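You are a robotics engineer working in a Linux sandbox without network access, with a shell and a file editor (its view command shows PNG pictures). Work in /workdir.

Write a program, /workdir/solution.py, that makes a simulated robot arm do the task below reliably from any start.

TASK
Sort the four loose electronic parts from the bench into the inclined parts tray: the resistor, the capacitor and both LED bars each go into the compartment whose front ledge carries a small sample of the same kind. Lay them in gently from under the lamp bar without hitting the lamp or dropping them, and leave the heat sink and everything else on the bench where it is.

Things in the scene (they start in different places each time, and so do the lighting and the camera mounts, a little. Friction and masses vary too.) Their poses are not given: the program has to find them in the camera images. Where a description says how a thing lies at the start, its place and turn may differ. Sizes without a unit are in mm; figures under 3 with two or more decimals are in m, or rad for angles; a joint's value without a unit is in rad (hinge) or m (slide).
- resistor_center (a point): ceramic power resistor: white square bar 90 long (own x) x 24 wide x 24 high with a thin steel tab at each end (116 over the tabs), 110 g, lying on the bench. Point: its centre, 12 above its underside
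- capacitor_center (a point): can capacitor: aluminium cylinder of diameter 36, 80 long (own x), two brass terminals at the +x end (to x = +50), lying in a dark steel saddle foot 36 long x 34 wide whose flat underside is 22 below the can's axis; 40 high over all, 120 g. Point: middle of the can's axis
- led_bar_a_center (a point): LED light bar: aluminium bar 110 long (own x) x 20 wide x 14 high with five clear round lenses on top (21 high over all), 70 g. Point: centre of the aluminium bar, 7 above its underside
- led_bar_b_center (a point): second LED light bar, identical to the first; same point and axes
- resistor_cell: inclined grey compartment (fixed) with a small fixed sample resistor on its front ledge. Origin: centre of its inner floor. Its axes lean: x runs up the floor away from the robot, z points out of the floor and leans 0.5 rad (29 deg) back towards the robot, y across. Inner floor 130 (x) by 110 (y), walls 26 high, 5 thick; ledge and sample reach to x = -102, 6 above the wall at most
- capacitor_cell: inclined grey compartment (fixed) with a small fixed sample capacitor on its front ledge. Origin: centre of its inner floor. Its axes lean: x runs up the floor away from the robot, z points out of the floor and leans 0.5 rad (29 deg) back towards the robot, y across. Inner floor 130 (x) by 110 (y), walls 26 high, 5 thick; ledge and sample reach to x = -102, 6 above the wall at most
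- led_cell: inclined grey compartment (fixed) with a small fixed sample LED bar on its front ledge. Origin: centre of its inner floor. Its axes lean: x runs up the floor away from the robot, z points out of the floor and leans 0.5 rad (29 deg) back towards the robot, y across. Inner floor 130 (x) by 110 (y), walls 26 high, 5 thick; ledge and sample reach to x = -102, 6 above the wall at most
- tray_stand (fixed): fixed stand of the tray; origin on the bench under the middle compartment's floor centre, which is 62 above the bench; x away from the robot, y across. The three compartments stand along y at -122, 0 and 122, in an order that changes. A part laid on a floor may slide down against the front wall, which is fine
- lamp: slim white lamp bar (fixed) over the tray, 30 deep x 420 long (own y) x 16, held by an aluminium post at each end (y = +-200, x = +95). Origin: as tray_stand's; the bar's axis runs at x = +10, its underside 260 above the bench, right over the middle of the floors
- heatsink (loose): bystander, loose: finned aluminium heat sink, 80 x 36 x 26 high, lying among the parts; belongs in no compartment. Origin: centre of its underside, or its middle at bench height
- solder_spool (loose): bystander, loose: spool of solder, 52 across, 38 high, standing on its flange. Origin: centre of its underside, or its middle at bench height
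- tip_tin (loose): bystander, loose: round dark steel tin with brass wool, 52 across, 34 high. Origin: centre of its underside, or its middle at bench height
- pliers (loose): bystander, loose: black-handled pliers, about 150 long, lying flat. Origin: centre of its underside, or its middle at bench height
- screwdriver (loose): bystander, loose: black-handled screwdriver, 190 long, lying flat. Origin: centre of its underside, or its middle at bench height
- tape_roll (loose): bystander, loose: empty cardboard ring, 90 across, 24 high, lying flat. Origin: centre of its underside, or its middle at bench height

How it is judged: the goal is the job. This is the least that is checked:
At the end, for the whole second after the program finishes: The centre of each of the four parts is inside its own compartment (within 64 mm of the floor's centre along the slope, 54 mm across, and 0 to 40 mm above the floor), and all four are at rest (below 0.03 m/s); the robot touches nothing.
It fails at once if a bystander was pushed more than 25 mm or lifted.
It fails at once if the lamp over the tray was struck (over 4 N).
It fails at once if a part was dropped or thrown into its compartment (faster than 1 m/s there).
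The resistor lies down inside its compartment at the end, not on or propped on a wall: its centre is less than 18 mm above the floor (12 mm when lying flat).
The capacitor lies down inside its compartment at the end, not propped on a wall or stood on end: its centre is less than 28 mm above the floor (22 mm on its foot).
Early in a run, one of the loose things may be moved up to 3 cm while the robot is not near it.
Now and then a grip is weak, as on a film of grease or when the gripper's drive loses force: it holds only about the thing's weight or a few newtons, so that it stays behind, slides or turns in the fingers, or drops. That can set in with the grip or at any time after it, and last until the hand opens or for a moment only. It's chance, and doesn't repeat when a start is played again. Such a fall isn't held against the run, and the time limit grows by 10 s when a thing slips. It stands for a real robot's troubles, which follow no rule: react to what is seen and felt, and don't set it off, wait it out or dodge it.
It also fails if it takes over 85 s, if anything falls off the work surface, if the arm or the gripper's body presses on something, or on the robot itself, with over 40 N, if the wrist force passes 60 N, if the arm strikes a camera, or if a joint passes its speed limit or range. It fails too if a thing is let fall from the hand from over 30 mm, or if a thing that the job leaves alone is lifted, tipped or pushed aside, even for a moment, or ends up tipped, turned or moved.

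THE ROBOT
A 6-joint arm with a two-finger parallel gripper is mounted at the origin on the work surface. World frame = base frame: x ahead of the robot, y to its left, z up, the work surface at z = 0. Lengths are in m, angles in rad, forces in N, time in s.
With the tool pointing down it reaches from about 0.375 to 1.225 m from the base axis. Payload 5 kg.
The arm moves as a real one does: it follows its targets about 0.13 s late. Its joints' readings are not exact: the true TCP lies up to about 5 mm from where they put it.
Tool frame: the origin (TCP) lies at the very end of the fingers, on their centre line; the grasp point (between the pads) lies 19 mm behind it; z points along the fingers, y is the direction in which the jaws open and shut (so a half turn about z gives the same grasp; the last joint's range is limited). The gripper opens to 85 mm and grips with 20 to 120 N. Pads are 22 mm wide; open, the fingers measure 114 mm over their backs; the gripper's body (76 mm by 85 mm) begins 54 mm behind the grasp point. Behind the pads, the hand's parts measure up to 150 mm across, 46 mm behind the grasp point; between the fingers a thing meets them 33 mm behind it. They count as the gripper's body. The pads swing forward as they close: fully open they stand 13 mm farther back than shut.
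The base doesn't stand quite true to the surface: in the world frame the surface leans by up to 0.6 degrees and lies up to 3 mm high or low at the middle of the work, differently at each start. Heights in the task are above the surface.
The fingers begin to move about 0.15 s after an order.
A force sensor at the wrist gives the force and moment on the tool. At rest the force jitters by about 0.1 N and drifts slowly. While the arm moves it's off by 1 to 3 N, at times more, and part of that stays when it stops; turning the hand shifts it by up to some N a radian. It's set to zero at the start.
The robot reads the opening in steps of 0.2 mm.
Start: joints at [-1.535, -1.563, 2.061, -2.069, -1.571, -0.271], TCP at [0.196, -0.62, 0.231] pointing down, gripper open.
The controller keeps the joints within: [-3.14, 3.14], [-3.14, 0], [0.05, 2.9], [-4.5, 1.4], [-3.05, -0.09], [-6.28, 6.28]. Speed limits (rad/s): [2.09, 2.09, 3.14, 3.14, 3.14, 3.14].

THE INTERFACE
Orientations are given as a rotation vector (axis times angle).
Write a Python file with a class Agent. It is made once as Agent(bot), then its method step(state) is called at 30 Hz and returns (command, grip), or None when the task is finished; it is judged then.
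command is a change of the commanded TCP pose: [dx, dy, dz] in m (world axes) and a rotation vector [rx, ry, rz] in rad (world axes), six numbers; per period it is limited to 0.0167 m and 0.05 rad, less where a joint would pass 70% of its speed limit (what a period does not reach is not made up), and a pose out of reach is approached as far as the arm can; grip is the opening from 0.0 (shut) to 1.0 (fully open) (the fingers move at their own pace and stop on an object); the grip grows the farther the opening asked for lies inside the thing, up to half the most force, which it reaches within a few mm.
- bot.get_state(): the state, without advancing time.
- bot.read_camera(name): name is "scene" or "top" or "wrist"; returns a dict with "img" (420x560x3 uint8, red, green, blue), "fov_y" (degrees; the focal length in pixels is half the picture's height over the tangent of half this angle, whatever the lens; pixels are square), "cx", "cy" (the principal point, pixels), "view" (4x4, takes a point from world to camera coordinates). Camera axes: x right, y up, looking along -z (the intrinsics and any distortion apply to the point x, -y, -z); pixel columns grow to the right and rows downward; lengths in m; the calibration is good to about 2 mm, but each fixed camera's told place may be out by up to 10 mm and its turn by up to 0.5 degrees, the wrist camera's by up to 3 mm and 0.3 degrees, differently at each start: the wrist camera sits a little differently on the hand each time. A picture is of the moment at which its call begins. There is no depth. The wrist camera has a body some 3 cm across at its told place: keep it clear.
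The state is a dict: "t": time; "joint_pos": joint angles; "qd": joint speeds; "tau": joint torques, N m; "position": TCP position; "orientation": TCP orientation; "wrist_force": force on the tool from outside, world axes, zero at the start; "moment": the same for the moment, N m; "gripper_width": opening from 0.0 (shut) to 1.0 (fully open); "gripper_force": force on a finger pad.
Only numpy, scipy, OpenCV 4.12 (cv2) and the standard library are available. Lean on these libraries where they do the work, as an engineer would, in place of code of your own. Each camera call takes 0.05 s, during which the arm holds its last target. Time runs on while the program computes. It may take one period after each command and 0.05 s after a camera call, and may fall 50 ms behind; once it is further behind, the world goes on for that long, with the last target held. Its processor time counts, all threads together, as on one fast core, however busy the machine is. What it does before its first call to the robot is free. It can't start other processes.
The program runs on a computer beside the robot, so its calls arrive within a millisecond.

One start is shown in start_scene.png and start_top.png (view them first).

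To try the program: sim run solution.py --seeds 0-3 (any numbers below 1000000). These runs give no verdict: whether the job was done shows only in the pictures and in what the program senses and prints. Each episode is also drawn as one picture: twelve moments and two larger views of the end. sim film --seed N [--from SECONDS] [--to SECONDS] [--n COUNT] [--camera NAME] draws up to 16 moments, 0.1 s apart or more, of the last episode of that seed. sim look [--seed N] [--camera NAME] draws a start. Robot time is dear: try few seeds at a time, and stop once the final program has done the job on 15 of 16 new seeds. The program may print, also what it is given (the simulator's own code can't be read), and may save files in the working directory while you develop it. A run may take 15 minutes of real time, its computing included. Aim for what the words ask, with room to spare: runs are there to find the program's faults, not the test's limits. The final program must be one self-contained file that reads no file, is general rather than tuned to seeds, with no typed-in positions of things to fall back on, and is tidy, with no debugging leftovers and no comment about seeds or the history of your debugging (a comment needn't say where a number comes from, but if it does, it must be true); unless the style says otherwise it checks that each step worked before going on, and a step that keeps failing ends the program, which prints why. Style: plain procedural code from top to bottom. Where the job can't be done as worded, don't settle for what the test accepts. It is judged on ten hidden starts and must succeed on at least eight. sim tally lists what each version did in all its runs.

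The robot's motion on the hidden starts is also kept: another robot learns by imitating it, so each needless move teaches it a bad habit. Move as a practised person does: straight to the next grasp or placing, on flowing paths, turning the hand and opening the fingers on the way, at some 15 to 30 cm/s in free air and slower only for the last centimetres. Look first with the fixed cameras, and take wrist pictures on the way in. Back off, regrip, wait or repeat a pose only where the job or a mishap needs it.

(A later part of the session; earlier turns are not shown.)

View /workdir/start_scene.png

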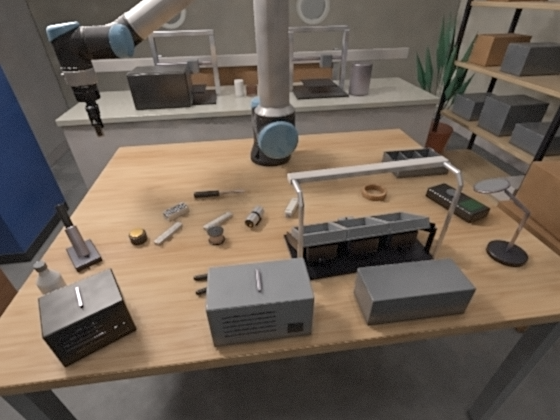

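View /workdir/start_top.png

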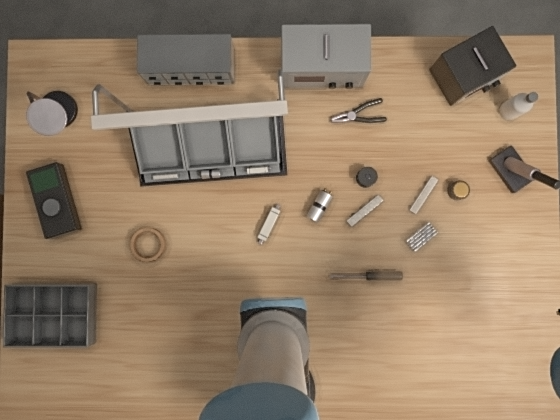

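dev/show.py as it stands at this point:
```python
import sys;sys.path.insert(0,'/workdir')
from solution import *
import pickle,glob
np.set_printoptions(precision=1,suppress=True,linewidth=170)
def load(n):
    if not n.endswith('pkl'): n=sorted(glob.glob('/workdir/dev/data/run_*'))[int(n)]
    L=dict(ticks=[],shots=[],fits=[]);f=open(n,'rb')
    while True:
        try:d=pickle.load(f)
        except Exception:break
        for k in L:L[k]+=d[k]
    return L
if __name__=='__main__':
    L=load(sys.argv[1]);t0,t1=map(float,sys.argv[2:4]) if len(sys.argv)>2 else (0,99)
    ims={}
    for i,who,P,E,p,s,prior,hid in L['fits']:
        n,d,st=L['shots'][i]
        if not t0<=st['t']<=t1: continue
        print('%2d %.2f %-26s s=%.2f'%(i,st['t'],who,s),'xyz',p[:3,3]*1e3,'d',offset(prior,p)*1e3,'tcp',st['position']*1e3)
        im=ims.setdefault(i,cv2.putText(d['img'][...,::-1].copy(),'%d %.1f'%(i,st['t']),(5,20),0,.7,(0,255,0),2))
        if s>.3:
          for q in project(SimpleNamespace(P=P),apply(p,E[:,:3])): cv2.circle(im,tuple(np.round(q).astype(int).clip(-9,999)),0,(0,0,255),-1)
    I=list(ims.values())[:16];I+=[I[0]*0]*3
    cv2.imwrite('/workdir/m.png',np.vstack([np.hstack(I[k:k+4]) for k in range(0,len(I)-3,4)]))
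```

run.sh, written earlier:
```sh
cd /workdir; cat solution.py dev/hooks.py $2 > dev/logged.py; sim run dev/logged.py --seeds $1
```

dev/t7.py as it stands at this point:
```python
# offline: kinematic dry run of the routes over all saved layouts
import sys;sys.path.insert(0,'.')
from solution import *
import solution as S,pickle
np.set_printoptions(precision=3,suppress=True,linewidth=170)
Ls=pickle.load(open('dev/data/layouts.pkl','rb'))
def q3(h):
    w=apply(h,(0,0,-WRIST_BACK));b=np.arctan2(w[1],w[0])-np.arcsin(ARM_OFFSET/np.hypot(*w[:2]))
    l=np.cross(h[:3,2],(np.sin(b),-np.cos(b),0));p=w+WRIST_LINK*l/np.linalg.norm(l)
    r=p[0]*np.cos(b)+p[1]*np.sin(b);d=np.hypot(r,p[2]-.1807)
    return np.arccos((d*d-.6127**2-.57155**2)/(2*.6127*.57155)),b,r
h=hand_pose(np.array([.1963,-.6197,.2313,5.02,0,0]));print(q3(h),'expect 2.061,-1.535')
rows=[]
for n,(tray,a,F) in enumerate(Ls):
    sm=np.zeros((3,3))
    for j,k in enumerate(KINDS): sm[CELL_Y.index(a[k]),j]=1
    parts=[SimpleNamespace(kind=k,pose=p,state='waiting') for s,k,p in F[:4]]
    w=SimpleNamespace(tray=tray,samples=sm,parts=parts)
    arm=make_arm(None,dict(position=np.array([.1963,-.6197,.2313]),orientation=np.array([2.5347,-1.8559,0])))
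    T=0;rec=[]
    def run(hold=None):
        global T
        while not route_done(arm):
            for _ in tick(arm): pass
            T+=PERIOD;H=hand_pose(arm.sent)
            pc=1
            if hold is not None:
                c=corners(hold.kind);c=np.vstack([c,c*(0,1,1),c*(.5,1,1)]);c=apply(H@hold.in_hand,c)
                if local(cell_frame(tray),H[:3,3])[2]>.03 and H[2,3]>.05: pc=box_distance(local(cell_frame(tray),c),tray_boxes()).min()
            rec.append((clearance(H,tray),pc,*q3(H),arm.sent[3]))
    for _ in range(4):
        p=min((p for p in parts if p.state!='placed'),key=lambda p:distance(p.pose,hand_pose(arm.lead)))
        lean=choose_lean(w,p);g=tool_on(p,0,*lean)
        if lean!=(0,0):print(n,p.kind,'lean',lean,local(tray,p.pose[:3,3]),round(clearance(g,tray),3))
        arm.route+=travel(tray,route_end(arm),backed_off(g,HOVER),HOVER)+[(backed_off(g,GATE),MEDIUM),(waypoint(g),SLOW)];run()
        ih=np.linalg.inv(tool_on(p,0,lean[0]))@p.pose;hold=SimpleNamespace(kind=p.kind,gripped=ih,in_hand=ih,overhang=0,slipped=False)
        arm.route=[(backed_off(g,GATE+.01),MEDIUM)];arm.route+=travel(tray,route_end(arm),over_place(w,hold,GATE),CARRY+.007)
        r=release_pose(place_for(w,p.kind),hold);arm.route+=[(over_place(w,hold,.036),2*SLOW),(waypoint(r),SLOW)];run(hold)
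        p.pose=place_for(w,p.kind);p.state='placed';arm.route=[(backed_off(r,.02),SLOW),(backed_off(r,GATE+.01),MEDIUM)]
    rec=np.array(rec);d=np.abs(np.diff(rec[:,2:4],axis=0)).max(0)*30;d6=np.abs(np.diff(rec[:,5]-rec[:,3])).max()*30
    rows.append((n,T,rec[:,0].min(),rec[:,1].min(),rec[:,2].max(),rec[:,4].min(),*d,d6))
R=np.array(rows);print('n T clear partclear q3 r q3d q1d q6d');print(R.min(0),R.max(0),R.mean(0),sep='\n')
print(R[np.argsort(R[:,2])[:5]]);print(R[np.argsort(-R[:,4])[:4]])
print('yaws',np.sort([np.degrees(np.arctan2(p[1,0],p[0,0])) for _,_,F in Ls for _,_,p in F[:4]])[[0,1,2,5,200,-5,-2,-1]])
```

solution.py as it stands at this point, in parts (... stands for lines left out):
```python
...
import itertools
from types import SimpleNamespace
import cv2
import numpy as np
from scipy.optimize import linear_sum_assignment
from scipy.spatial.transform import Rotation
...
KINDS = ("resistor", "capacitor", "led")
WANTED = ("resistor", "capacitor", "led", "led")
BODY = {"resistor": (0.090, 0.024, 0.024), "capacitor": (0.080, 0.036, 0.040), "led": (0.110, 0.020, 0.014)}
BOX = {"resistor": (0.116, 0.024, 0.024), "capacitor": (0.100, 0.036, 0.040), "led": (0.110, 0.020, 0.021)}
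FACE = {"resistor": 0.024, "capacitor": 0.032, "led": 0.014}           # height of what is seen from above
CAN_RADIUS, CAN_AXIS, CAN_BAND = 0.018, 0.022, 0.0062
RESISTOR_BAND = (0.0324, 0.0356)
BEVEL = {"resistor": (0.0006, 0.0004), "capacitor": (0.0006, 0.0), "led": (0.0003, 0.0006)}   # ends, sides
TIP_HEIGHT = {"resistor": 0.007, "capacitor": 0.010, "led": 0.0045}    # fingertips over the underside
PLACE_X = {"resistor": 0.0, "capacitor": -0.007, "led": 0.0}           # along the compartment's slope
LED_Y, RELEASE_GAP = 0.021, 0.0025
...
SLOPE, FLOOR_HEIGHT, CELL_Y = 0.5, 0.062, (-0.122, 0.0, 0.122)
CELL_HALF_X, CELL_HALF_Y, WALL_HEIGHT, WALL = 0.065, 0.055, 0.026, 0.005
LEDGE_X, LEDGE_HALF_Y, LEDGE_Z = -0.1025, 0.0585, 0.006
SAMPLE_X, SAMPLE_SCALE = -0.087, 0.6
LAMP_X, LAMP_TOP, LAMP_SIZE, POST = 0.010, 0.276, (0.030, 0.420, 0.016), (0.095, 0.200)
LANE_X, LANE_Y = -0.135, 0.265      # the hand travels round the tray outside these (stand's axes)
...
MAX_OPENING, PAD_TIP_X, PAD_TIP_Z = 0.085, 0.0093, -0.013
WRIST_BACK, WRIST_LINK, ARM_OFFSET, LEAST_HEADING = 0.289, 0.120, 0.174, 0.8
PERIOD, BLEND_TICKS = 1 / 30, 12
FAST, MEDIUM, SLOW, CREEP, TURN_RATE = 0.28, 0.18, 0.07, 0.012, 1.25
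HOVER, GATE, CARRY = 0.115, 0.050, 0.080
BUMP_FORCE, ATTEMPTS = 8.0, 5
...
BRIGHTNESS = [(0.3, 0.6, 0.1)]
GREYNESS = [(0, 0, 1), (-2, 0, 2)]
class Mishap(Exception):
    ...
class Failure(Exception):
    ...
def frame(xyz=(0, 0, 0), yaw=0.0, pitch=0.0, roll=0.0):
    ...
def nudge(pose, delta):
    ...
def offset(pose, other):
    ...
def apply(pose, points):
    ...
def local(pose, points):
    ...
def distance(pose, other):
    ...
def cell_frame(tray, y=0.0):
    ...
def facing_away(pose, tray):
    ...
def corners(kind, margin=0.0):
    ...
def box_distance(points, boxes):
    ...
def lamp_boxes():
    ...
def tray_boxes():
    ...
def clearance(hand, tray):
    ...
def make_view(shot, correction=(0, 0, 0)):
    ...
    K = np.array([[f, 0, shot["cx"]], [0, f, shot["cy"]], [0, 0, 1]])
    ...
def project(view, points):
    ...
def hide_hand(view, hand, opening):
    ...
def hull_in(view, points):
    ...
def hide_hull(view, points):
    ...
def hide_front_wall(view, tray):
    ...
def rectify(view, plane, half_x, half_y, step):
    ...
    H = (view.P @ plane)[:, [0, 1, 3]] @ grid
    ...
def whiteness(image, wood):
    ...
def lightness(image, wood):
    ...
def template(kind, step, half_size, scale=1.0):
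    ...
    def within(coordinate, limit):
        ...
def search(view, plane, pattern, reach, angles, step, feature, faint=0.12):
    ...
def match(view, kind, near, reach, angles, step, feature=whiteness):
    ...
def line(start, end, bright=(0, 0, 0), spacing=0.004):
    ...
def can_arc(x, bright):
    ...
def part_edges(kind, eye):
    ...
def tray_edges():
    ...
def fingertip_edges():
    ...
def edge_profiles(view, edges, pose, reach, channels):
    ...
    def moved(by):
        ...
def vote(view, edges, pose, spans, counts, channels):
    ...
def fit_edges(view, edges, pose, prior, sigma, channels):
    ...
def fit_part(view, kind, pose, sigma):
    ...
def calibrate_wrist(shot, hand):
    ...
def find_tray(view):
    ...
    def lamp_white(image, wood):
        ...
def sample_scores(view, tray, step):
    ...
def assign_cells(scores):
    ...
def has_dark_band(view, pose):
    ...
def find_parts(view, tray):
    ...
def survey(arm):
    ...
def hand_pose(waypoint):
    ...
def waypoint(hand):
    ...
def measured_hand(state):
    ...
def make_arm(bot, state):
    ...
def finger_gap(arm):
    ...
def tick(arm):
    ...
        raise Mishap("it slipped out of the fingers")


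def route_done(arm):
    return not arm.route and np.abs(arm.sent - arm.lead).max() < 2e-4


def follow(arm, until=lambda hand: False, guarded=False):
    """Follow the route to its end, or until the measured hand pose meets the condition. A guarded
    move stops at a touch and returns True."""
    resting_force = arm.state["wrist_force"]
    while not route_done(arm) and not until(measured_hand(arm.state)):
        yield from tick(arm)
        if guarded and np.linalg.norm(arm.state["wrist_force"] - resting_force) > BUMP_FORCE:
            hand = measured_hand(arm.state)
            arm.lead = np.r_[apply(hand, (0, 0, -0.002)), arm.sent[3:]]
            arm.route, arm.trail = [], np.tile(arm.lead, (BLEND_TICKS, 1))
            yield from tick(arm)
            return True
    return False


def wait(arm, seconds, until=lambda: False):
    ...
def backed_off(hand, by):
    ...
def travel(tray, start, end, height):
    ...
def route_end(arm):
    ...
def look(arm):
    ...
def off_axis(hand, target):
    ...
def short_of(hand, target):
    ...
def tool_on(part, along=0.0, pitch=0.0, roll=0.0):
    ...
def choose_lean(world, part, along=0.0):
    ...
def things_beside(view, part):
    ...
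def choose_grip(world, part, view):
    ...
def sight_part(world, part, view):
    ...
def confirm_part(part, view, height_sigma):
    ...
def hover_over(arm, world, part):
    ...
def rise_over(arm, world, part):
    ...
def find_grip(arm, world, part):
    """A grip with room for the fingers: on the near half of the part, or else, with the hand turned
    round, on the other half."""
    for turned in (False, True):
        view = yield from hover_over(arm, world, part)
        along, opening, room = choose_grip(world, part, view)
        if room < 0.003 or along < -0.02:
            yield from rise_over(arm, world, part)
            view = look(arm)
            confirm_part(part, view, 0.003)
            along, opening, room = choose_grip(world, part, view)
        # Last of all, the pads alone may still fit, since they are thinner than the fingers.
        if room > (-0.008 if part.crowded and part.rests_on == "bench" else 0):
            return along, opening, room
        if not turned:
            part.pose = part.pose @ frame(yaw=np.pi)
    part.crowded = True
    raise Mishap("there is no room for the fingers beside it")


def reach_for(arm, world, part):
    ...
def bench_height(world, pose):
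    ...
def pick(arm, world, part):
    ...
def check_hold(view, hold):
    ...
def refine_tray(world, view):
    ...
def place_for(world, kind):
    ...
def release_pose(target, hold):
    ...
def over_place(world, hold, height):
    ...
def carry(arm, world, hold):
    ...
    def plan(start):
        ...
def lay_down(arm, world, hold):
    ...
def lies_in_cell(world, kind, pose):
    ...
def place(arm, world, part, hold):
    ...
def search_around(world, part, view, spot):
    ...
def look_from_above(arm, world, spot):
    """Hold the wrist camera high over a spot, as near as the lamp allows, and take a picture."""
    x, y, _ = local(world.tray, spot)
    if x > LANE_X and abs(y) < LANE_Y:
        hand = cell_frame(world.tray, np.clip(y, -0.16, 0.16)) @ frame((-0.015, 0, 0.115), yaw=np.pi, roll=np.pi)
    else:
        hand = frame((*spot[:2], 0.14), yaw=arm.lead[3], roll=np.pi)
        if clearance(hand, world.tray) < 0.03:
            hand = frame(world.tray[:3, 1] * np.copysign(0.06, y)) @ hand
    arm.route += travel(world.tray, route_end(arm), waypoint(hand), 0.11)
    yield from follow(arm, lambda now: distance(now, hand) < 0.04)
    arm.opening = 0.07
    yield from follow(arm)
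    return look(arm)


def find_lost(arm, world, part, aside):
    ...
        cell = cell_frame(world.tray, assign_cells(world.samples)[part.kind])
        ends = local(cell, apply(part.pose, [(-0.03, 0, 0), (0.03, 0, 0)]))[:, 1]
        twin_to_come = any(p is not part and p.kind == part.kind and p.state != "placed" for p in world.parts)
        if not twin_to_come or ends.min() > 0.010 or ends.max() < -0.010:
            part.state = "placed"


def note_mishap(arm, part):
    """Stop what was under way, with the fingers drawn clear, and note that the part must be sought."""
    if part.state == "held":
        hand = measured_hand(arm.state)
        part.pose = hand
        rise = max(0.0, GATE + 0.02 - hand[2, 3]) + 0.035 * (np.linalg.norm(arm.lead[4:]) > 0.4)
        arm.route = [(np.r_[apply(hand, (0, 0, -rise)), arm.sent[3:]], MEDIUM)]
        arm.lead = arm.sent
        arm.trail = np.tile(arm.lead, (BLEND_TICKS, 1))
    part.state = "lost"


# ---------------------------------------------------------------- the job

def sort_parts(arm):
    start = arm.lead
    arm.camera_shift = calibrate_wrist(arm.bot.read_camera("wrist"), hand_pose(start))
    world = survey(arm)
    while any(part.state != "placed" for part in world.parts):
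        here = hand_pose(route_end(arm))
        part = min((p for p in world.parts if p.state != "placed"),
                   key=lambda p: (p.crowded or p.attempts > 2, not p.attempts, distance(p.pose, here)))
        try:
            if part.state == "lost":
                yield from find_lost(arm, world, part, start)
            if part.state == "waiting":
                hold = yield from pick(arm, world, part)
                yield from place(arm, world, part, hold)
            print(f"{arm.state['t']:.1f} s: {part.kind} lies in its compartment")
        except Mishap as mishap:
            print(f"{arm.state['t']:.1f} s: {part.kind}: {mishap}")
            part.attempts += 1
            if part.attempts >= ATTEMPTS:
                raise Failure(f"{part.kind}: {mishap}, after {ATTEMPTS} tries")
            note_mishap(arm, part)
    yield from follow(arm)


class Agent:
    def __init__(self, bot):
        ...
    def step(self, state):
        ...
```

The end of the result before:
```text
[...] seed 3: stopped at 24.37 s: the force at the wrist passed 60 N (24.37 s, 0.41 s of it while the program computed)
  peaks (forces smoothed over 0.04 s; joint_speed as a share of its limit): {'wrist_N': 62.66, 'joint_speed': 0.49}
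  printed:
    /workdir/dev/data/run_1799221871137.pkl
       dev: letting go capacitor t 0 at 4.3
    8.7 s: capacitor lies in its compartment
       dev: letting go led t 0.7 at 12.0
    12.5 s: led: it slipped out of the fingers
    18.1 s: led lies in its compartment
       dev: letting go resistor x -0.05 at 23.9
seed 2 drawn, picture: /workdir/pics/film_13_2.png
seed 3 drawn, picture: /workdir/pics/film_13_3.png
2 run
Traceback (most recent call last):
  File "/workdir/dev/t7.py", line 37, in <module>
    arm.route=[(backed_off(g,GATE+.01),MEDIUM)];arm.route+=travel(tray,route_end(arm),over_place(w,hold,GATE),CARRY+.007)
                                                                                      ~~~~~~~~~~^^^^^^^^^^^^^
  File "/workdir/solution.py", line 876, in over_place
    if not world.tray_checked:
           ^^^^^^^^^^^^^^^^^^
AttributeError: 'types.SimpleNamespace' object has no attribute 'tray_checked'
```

```bash
cd /workdir; wc -l solution.py; python3 dev/show.py dev/data/run_1799221871213.pkl 14.5 23; cp m.png ma.png; python3 dev/show.py dev/data/run_1799221871213.pkl 34 40; cp m.png mb.png; python3 dev/show.py dev/data/run_1799221871137.pkl 22 40;  python3 - <<'E'
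import sys;sys.path.insert(0,'dev')
from show import *
L=load('dev/data/run_1799221871137.pkl')
for st,sent,o in L['ticks'][-20:]: print('%.2f'%st['t'],st['position']*1e3,sent[:3]*1e3,'%.1f %.1f %.1f'%(o*1e3,st['gripper_width']*85,st['gripper_force']),st['wrist_force'])
cv2.imwrite('m.png',np.vstack([cv2.imread(f) for f in('ma.png','mb.png','m.png')]))
E
sim film --seed 3 --from 23.7 --to 24.4 --n 8 --camera wrist
```

View /workdir/m.png

```text
1076 solution.py
13 14.76 check_hold:resistor        s=0.82 xyz [626.  -55.6  35.6] d [-0.4 -0.2  0.4 -0.2 -7.5 -7.5] tcp [620.4 -50.5  42.2]
14 16.57 refine_tray                s=0.90 xyz [636.7 218.4  64.4] d [-0.2 -0.3  0.4  0.3 -0.6  1.4] tcp [577.2  50.6 155.1]
14 16.57 search_around:resistor     s=0.73 xyz [519.4 -73.7  -0.5] d [  0.8   1.    0.9  -0.2   0.1 -21.5] tcp [577.2  50.6 155.1]
14 16.57 search_around:resistor     s=0.12 xyz [640.3  71.8  59.9] d [ 4.7  2.3  0.6 -0.   0.  12.6] tcp [577.2  50.6 155.1]
14 16.57 search_around:resistor     s=0.13 xyz [530.6  -2.2  22.7] d [ -1.5   1.   -1.5  -0.  -14.5  -8.2] tcp [577.2  50.6 155.1]
14 16.57 search_around:resistor     s=0.19 xyz [645.9 -16.2  75.8] d [  0.2  -4.7   3.6   0.1 -47.9 -20.1] tcp [577.2  50.6 155.1]
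14 16.57 search_around:resistor     s=0.23 xyz [612.4 -59.2  83.8] d [ -0.    1.3   1.8   0.1  -2.6 -21.5] tcp [577.2  50.6 155.1]
15 17.72 confirm_part:resistor      s=0.99 xyz [516.7 -76.7  -1.7] d [ 0.9 -0.  -1.2 -0.   0.4  3.3] tcp [521.9 -55.9 123.5]
16 18.33 confirm_part:resistor      s=0.99 xyz [516.8 -76.6  -1.6] d [0.  0.1 0.1 0.  0.2 3.6] tcp [523.  -81.1 114.7]
17 21.38 confirm_part:resistor      s=0.98 xyz [515.8 -76.2  -1.9] d [-0.   0.3 -0.3 -0.   0.2 -6. ] tcp [513.9 -74.2  88.8]
18 22.10 confirm_part:resistor      s=0.98 xyz [516.2 -76.6   0.1] d [-0.6  0.1  2.   0.   0.   5. ] tcp [510.3 -71.5 115.7]
28 34.67 check_hold:capacitor       s=0.23 xyz [548.7 309.6  95.9] d [-0.   0.2 -1.1 -0.5  6.3 58. ] tcp [545.1 309.1 106.4]
28 34.67 check_hold:capacitor       s=0.50 xyz [539.7 312.2  84.6] d [  1.3   0.3   1.4  -0.5 -56.6  18.3] tcp [545.1 309.1 106.4]
28 34.67 refine_tray                s=0.90 xyz [637.6 220.2  64. ] d [ 1.3  1.4 -1.5 -0.3  0.  -1.6] tcp [545.1 309.1 106.4]
29 35.62 refine_tray                s=0.99 xyz [637.1 219.8  64.4] d [-0.2 -0.3  0.6  0.6  0.2  0.5] tcp [563.6 330.5 152.2]
29 35.62 search_around:capacitor    s=0.51 xyz [554.5 392.   -1.1] d [ -0.6  -2.    1.    0.   -0.  -95.7] tcp [563.6 330.5 152.2]
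29 35.62 search_around:capacitor    s=0.28 xyz [651.8 228.4  72.9] d [-3.4  2.4 -0.1 -0.  -0.1 69.8] tcp [563.6 330.5 152.2]
29 35.62 search_around:capacitor    s=0.14 xyz [617.7 354.3  60.1] d [-2.   1.1 -0.1 -0.  -0.  50.9] tcp [563.6 330.5 152.2]
29 35.62 search_around:capacitor    s=0.35 xyz [495.9 342.5  38.1] d [   3.3    5.9   14.2    3.7  -44.1 -142.8] tcp [563.6 330.5 152.2]
29 35.62 search_around:capacitor    s=0.13 xyz [601.9 350.4  67.8] d [ -3.1   1.4  -1.7  -0.1 -13.5  31.9] tcp [563.6 330.5 152.2]
29 35.62 search_around:capacitor    s=0.41 xyz [501.3 339.    1.2] d [  3.1  -1.3   1.4   0.  -19.2 -59.8] tcp [563.6 330.5 152.2]
19 22.06 check_hold:resistor        s=0.83 xyz [ 495.1 -210.8   31.6] d [-0.2  0.2 -0.5 -0.2 -1.2  0.3] tcp [ 494.9 -211.1   39. ]
20 23.74 check_hold:resistor        s=0.77 xyz [540.3 177.7  95.4] d [-0.2  0.1 -0.5  0.9 -6.5  4.1] tcp [538.1 177.1 102.6]
20 23.74 refine_tray                s=0.96 xyz [636.7 100.4  62.8] d [ 1.2  0.9  0.6 -2.2 -1.  -0.7] tcp [538.1 177.1 102.6]
23.68 [524.9 165.8 100.3] [555.2 191.8 105.9] 14.0 22.6 59.0 [-0.9 -0.1 -0.8]
23.71 [531.4 171.5 101.4] [561.2 196.5 106.9] 14.0 22.6 59.0 [-0.3 -0.6 -0.8]
23.74 [538.1 177.1 102.6] [566.6 200.6 107.8] 14.0 22.6 59.0 [ 0.4  0.2 -1. ]
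23.82 [552.3 188.7 105. ] [571.3 204.2 108.4] 14.0 22.6 59.0 [ 1.2  1.1 -0.8]
23.86 [556.2 192.1 105.6] [575.3 207.2 108.6] 14.0 22.6 59.0 [ 0.3  0.6 -1.2]
23.89 [560.2 195.3 106.3] [578.7 209.6 108.4] 14.0 22.6 59.0 [ 0.6  1.1 -0.2]
23.93 [564.4 198.5 107. ] [581.4 211.4 107.6] 14.0 22.6 59.0 [ 0.1  0.9 -0.1]
23.96 [568.4 201.6 107.5] [583.7 212.8 106.3] 14.0 22.6 59.0 [ 0.1  0.5 -0.3]
23.99 [572.2 204.5 107.7] [585.6 213.7 104.5] 14.0 22.6 59.0 [-0.1 -0.1 -0.9]
24.02 [575.6 207.  107.5] [587.3 214.3 102.3] 14.0 22.6 59.0 [ 1.2  1.3 -0.3]
24.06 [578.6 209.  106.9] [588.9 214.8  99.7] 14.0 22.6 59.0 [ 0.5  1.  -0.8]
24.09 [581.2 210.7 105.9] [590.6 215.2  96.8] 14.0 23.9 6.7 [ 0.2  0.8 -0.8]
24.12 [583.5 212.  104.4] [592.3 215.6  93.8] 14.0 25.4 0.0 [-0.1  0.6  0.4]
24.16 [585.5 213.1 102.6] [594.  216.   90.8] 14.0 25.6 0.0 [-0.2 -0.4  0.1]
24.19 [587.5 213.9 100.4] [595.5 216.3  88. ] 14.0 25.6 0.0 [ 0.2 -0.   0.3]
24.23 [589.3 214.5  98. ] [597.  216.6  85.5] 14.0 25.6 0.0 [0.1 0.  0.4]
24.26 [591.1 215.1  95.3] [598.2 216.9  83.2] 14.0 25.6 0.0 [ 0.1  0.4 -0.1]
24.29 [592.7 215.5  92.7] [599.4 217.1  81.1] 14.0 25.6 0.0 [-0.  -0.   0.1]
24.32 [594.3 215.9  90. ] [600.4 217.3  79.2] 14.0 24.1 0.0 [ 0.4  0.  -0.5]
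24.36 [595.8 216.2  87.6] [594.9 216.   89.3] 14.0 20.0 36.9 [-46.6 -12.1  59. ]
picture: /workdir/pics/part_0_3.png
```

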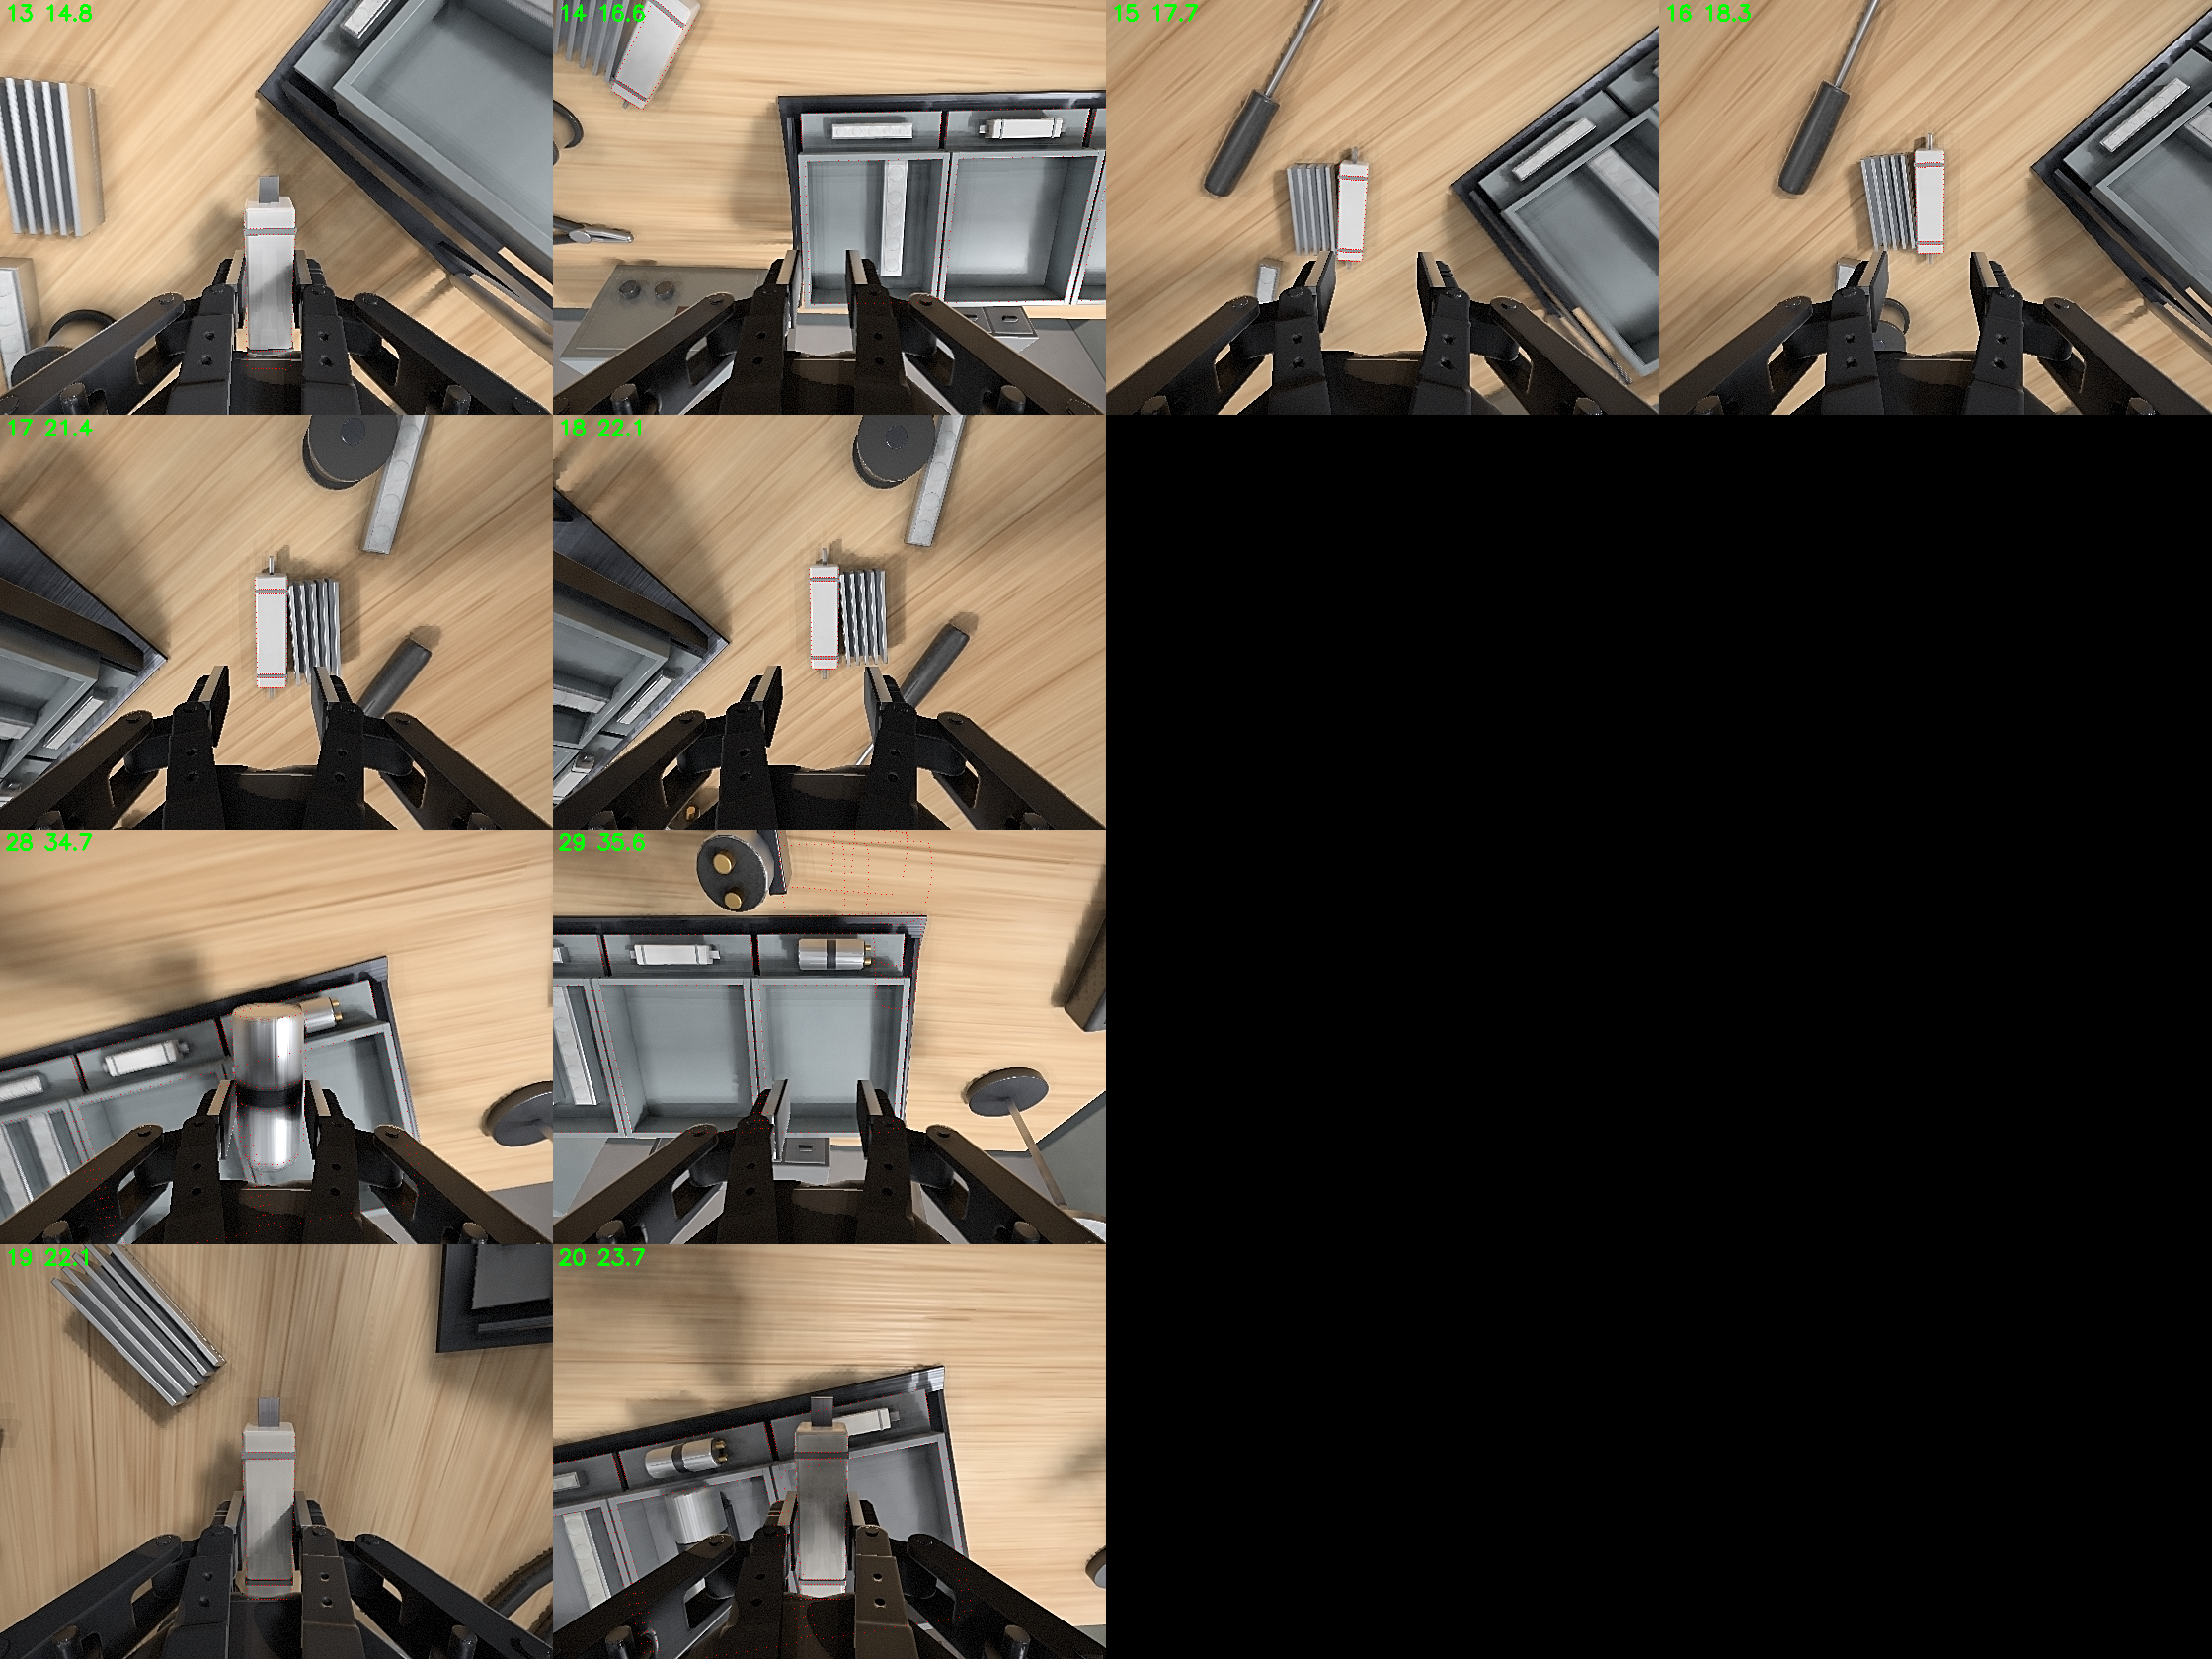

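```bash
cd /workdir; python3 - <<'E'
s=open('solution.py').read()
def rep(a,b):
    global s
    assert s.count(a)==1,a
    s=s.replace(a,b)
rep('''            hand = measured_hand(arm.state)
            arm.lead = np.r_[apply(hand, (0, 0, -0.002)), arm.sent[3:]]
            arm.route, arm.trail = [], np.tile(arm.lead, (BLEND_TICKS, 1))
            yield from tick(arm)''','''            halt(arm)
            yield from tick(arm)''')
rep('''def follow(''','''def halt(arm):
    """Stop at once: the command, which runs ahead of the arm, is taken back to just above it."""
    arm.lead = np.r_[apply(measured_hand(arm.state), (0, 0, -0.003)), arm.sent[3:]]
    arm.route, arm.trail = [], np.tile(arm.lead, (BLEND_TICKS, 1))


def follow(''')
a=s.index('def note_mishap');b=s.index('# ---------------------------------------------------------------- the job')
s=s[:a]+'''def note_mishap(arm, world, part):
    """Note that a part must be sought. If it left the fingers, draw them clear of where it lands."""
    if part.state == "held":
        part.pose = measured_hand(arm.state)
        x, y, _ = local(world.tray, part.pose[:3, 3])
        if x > LANE_X / 2 and abs(y) < 0.19:
            rise = GATE + 0.015 - local(cell_frame(world.tray), part.pose[:3, 3])[2]
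        else:
            rise = GATE + 0.025 - part.pose[2, 3]
        arm.route = []
        if rise > 0:
            halt(arm)
            arm.route = [(backed_off(hand_pose(arm.lead), rise), MEDIUM)]
    part.state = "lost"


'''+s[b:]
rep('note_mishap(arm, part)','note_mishap(arm, world, part)')
rep('''    if x > LANE_X and abs(y) < LANE_Y:
        hand = cell_frame(world.tray, np.clip(y, -0.16, 0.16)) @ frame((-0.015, 0, 0.115), yaw=np.pi, roll=np.pi)
    else:
        hand = frame((*spot[:2], 0.14), yaw=arm.lead[3], roll=np.pi)
        if clearance(hand, world.tray) < 0.03:
            hand = frame(world.tray[:3, 1] * np.copysign(0.06, y)) @ hand
    arm.route += travel(world.tray, route_end(arm), waypoint(hand), 0.11)
    yield from follow(arm, lambda now: distance(now, hand) < 0.04)
    arm.opening = 0.07
    yield from follow(arm)
''','''    if x > LANE_X + 0.015 and abs(y) < 0.2:
        over = (np.clip(x / 2, -0.05, -0.015), 0, 0.125)
        hand = cell_frame(world.tray, np.clip(y, -0.16, 0.16)) @ frame(over, yaw=np.pi, roll=np.pi)
    else:
        hand = frame((*spot[:2], 0.15), yaw=arm.lead[3], roll=np.pi) @ frame((-0.02, 0, 0))
        away = -world.tray[:3, 0] if x < -0.06 else world.tray[:3, 1] * np.sign(y)
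        while clearance(hand, world.tray) < 0.025:
            hand = frame(0.01 * away) @ hand
    arm.route += travel(world.tray, route_end(arm), waypoint(hand), 0.11)
    yield from follow(arm, lambda now: distance(now, hand) < 0.06)
    arm.opening = 0.07
    yield from follow(arm)
    yield from wait(arm, 0.5, lambda: finger_gap(arm) > 0.068)
''')
rep('''    part.crowded = True
    raise Mishap("there is no room for the fingers beside it")''','''    if part.crowded:
        raise Failure(f"there is no room for the fingers beside the {part.kind}")
    part.crowded = True
    raise Mishap("there is no room for the fingers beside it, so it is left until last")''')
open('solution.py','w').write(s)
t=open('dev/t7.py').read().replace("w=SimpleNamespace(tray=tray,","w=SimpleNamespace(tray=tray,tray_checked=True,").replace("HOVER),HOVER)","HOVER),HOVER-.01)")
open('dev/t7.py','w').write(t)
E
cat >> dev/sab.py <<'E'
_fg=finger_gap
def finger_gap(arm):
    d=getattr(arm,'dev',None)
    if d is not None and d.open is not None and arm.held_width and 0<arm.state['t']-d.open<.5 and arm.state['gripper_force']<1: return 0.
    return _fg(arm)
E
python3 dev/t7.py | tail -22
(cat dev/sab.py; echo "PLAN=[('x',-.03),('x',-.075),('x',-.05),('x',-.1)]") > dev/s1.py; bash dev/run.sh 3-5 dev/s1.py
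```

```text
2 resistor lean (0, -0.08) [-0.029 -0.271  0.   ] 0.037
16 led lean (0, -0.08) [ 0.014 -0.307  0.   ] 0.036
28 led lean (0, -0.08) [ 0.065 -0.298  0.   ] 0.025
51 led lean (0, -0.08) [ 0.021 -0.285  0.   ] 0.027
87 resistor lean (0, -0.08) [ 0.022 -0.301  0.   ] 0.042
89 capacitor lean (0, -0.08) [ 0.    -0.271  0.   ] 0.029
94 led lean (0, -0.16) [ 0.095 -0.287  0.   ] 0.018
95 resistor lean (0, -0.16) [-0.007 -0.284  0.   ] 0.045
n T clear partclear q3 r q3d q1d q6d
[ 0.    21.967  0.018  0.007  2.443  0.174  0.24   0.52   1.382]
[99.    30.967  0.039  0.007  2.73   0.363  0.524  0.857  1.784]
[49.5   25.462  0.034  0.007  2.611  0.269  0.408  0.668  1.576]
[[94.    29.467  0.018  0.007  2.73   0.174  0.443  0.844  1.536]
 [22.    29.133  0.019  0.007  2.641  0.217  0.515  0.767  1.507]
 [50.    24.433  0.019  0.007  2.607  0.275  0.304  0.661  1.495]
 [90.    24.533  0.02   0.007  2.618  0.257  0.506  0.673  1.582]
 [14.    23.733  0.02   0.007  2.576  0.287  0.488  0.557  1.687]]
[[94.    29.467  0.018  0.007  2.73   0.174  0.443  0.844  1.536]
 [74.    28.833  0.039  0.007  2.721  0.174  0.421  0.857  1.617]
 [51.    27.5    0.027  0.007  2.721  0.189  0.438  0.803  1.658]
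 [35.    25.867  0.039  0.007  2.707  0.184  0.338  0.832  1.469]]
yaws [-90.619 -87.181 -87.181 -82.597 -49.366 -12.696 -12.696  -9.259]
seed 3: ran (21.52 s, 0.45 s of it while the program computed)
  peaks (forces smoothed over 0.04 s; joint_speed as a share of its limit): {'wrist_N': 10.76, 'joint_speed': 0.49}
  printed:
    /workdir/dev/data/run_1799222049978.pkl
       dev: letting go capacitor x -0.03 at 7.6
    7.8 s: capacitor: it slipped out of the fingers
    8.7 s: capacitor lies in its compartment
       dev: letting go led x -0.075 at 13.0
    13.2 s: led: it slipped out of the fingers
    18.1 s: led: the grip did not take
    stopped: the hand can't reach the led without touching the lamp or the tray
seed 4: ran (54.69 s, 0.59 s of it while the program computed)
  peaks (forces smoothed over 0.04 s; joint_speed as a share of its limit): {'wrist_N': 13.43, 'joint_speed': 0.5}
  printed:
    /workdir/dev/data/run_1799222050084.pkl
       dev: letting go capacitor x -0.03 at 8.1
    8.2 s: capacitor: it slipped out of the fingers
    9.2 s: capacitor lies in its compartment
       dev: letting go led x -0.075 at 13.8
    14.0 s: led: it slipped out of the fingers
    22.5 s: led: the grip did not take
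    30.1 s: led lies in its compartment
       dev: letting go resistor x -0.05 at 35.6
    35.8 s: resistor: it slipped out of the fingers
    40.8 s: resistor lies in its compartment
       dev: letting go led x -0.1 at 46.3
    46.5 s: led: it slipped out of the fingers
    53.0 s: led lies in its compartment
seed 5: ran (59.48 s, 1.24 s of it while the program computed)
  peaks (forces smoothed over 0.04 s; joint_speed as a share of its limit): {'wrist_N': 14.32, 'joint_speed': 0.5}
  printed:
    /workdir/dev/data/run_1799222050072.pkl
       dev: letting go led x -0.03 at 8.4
    8.6 s: led: it slipped out of the fingers
    9.5 s: led lies in its compartment
       dev: letting go resistor x -0.075 at 13.6
    13.8 s: resistor: it slipped out of the fingers
    18.7 s: resistor lies in its compartment
       dev: letting go led x -0.05 at 25.3
    25.5 s: led: it slipped out of the fingers
    26.5 s: led lies in its compartment
       dev: letting go capacitor x -0.1 at 33.2
    33.3 s: capacitor: it slipped out of the fingers
    37.3 s: capacitor: no camera shows where it is
    44.2 s: capacitor: no camera shows where it is
    51.1 s: capacitor: no camera shows where it is
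    58.0 s: capacitor: no camera shows where it is
    stopped: capacitor: no camera shows where it is, after 5 tries
seed 3 drawn, picture: /workdir/pics/film_16_3.png
seed 4 drawn, picture: /workdir/pics/film_16_4.png
seed 5 drawn, picture: /workdir/pics/film_16_5.png
3 run
```

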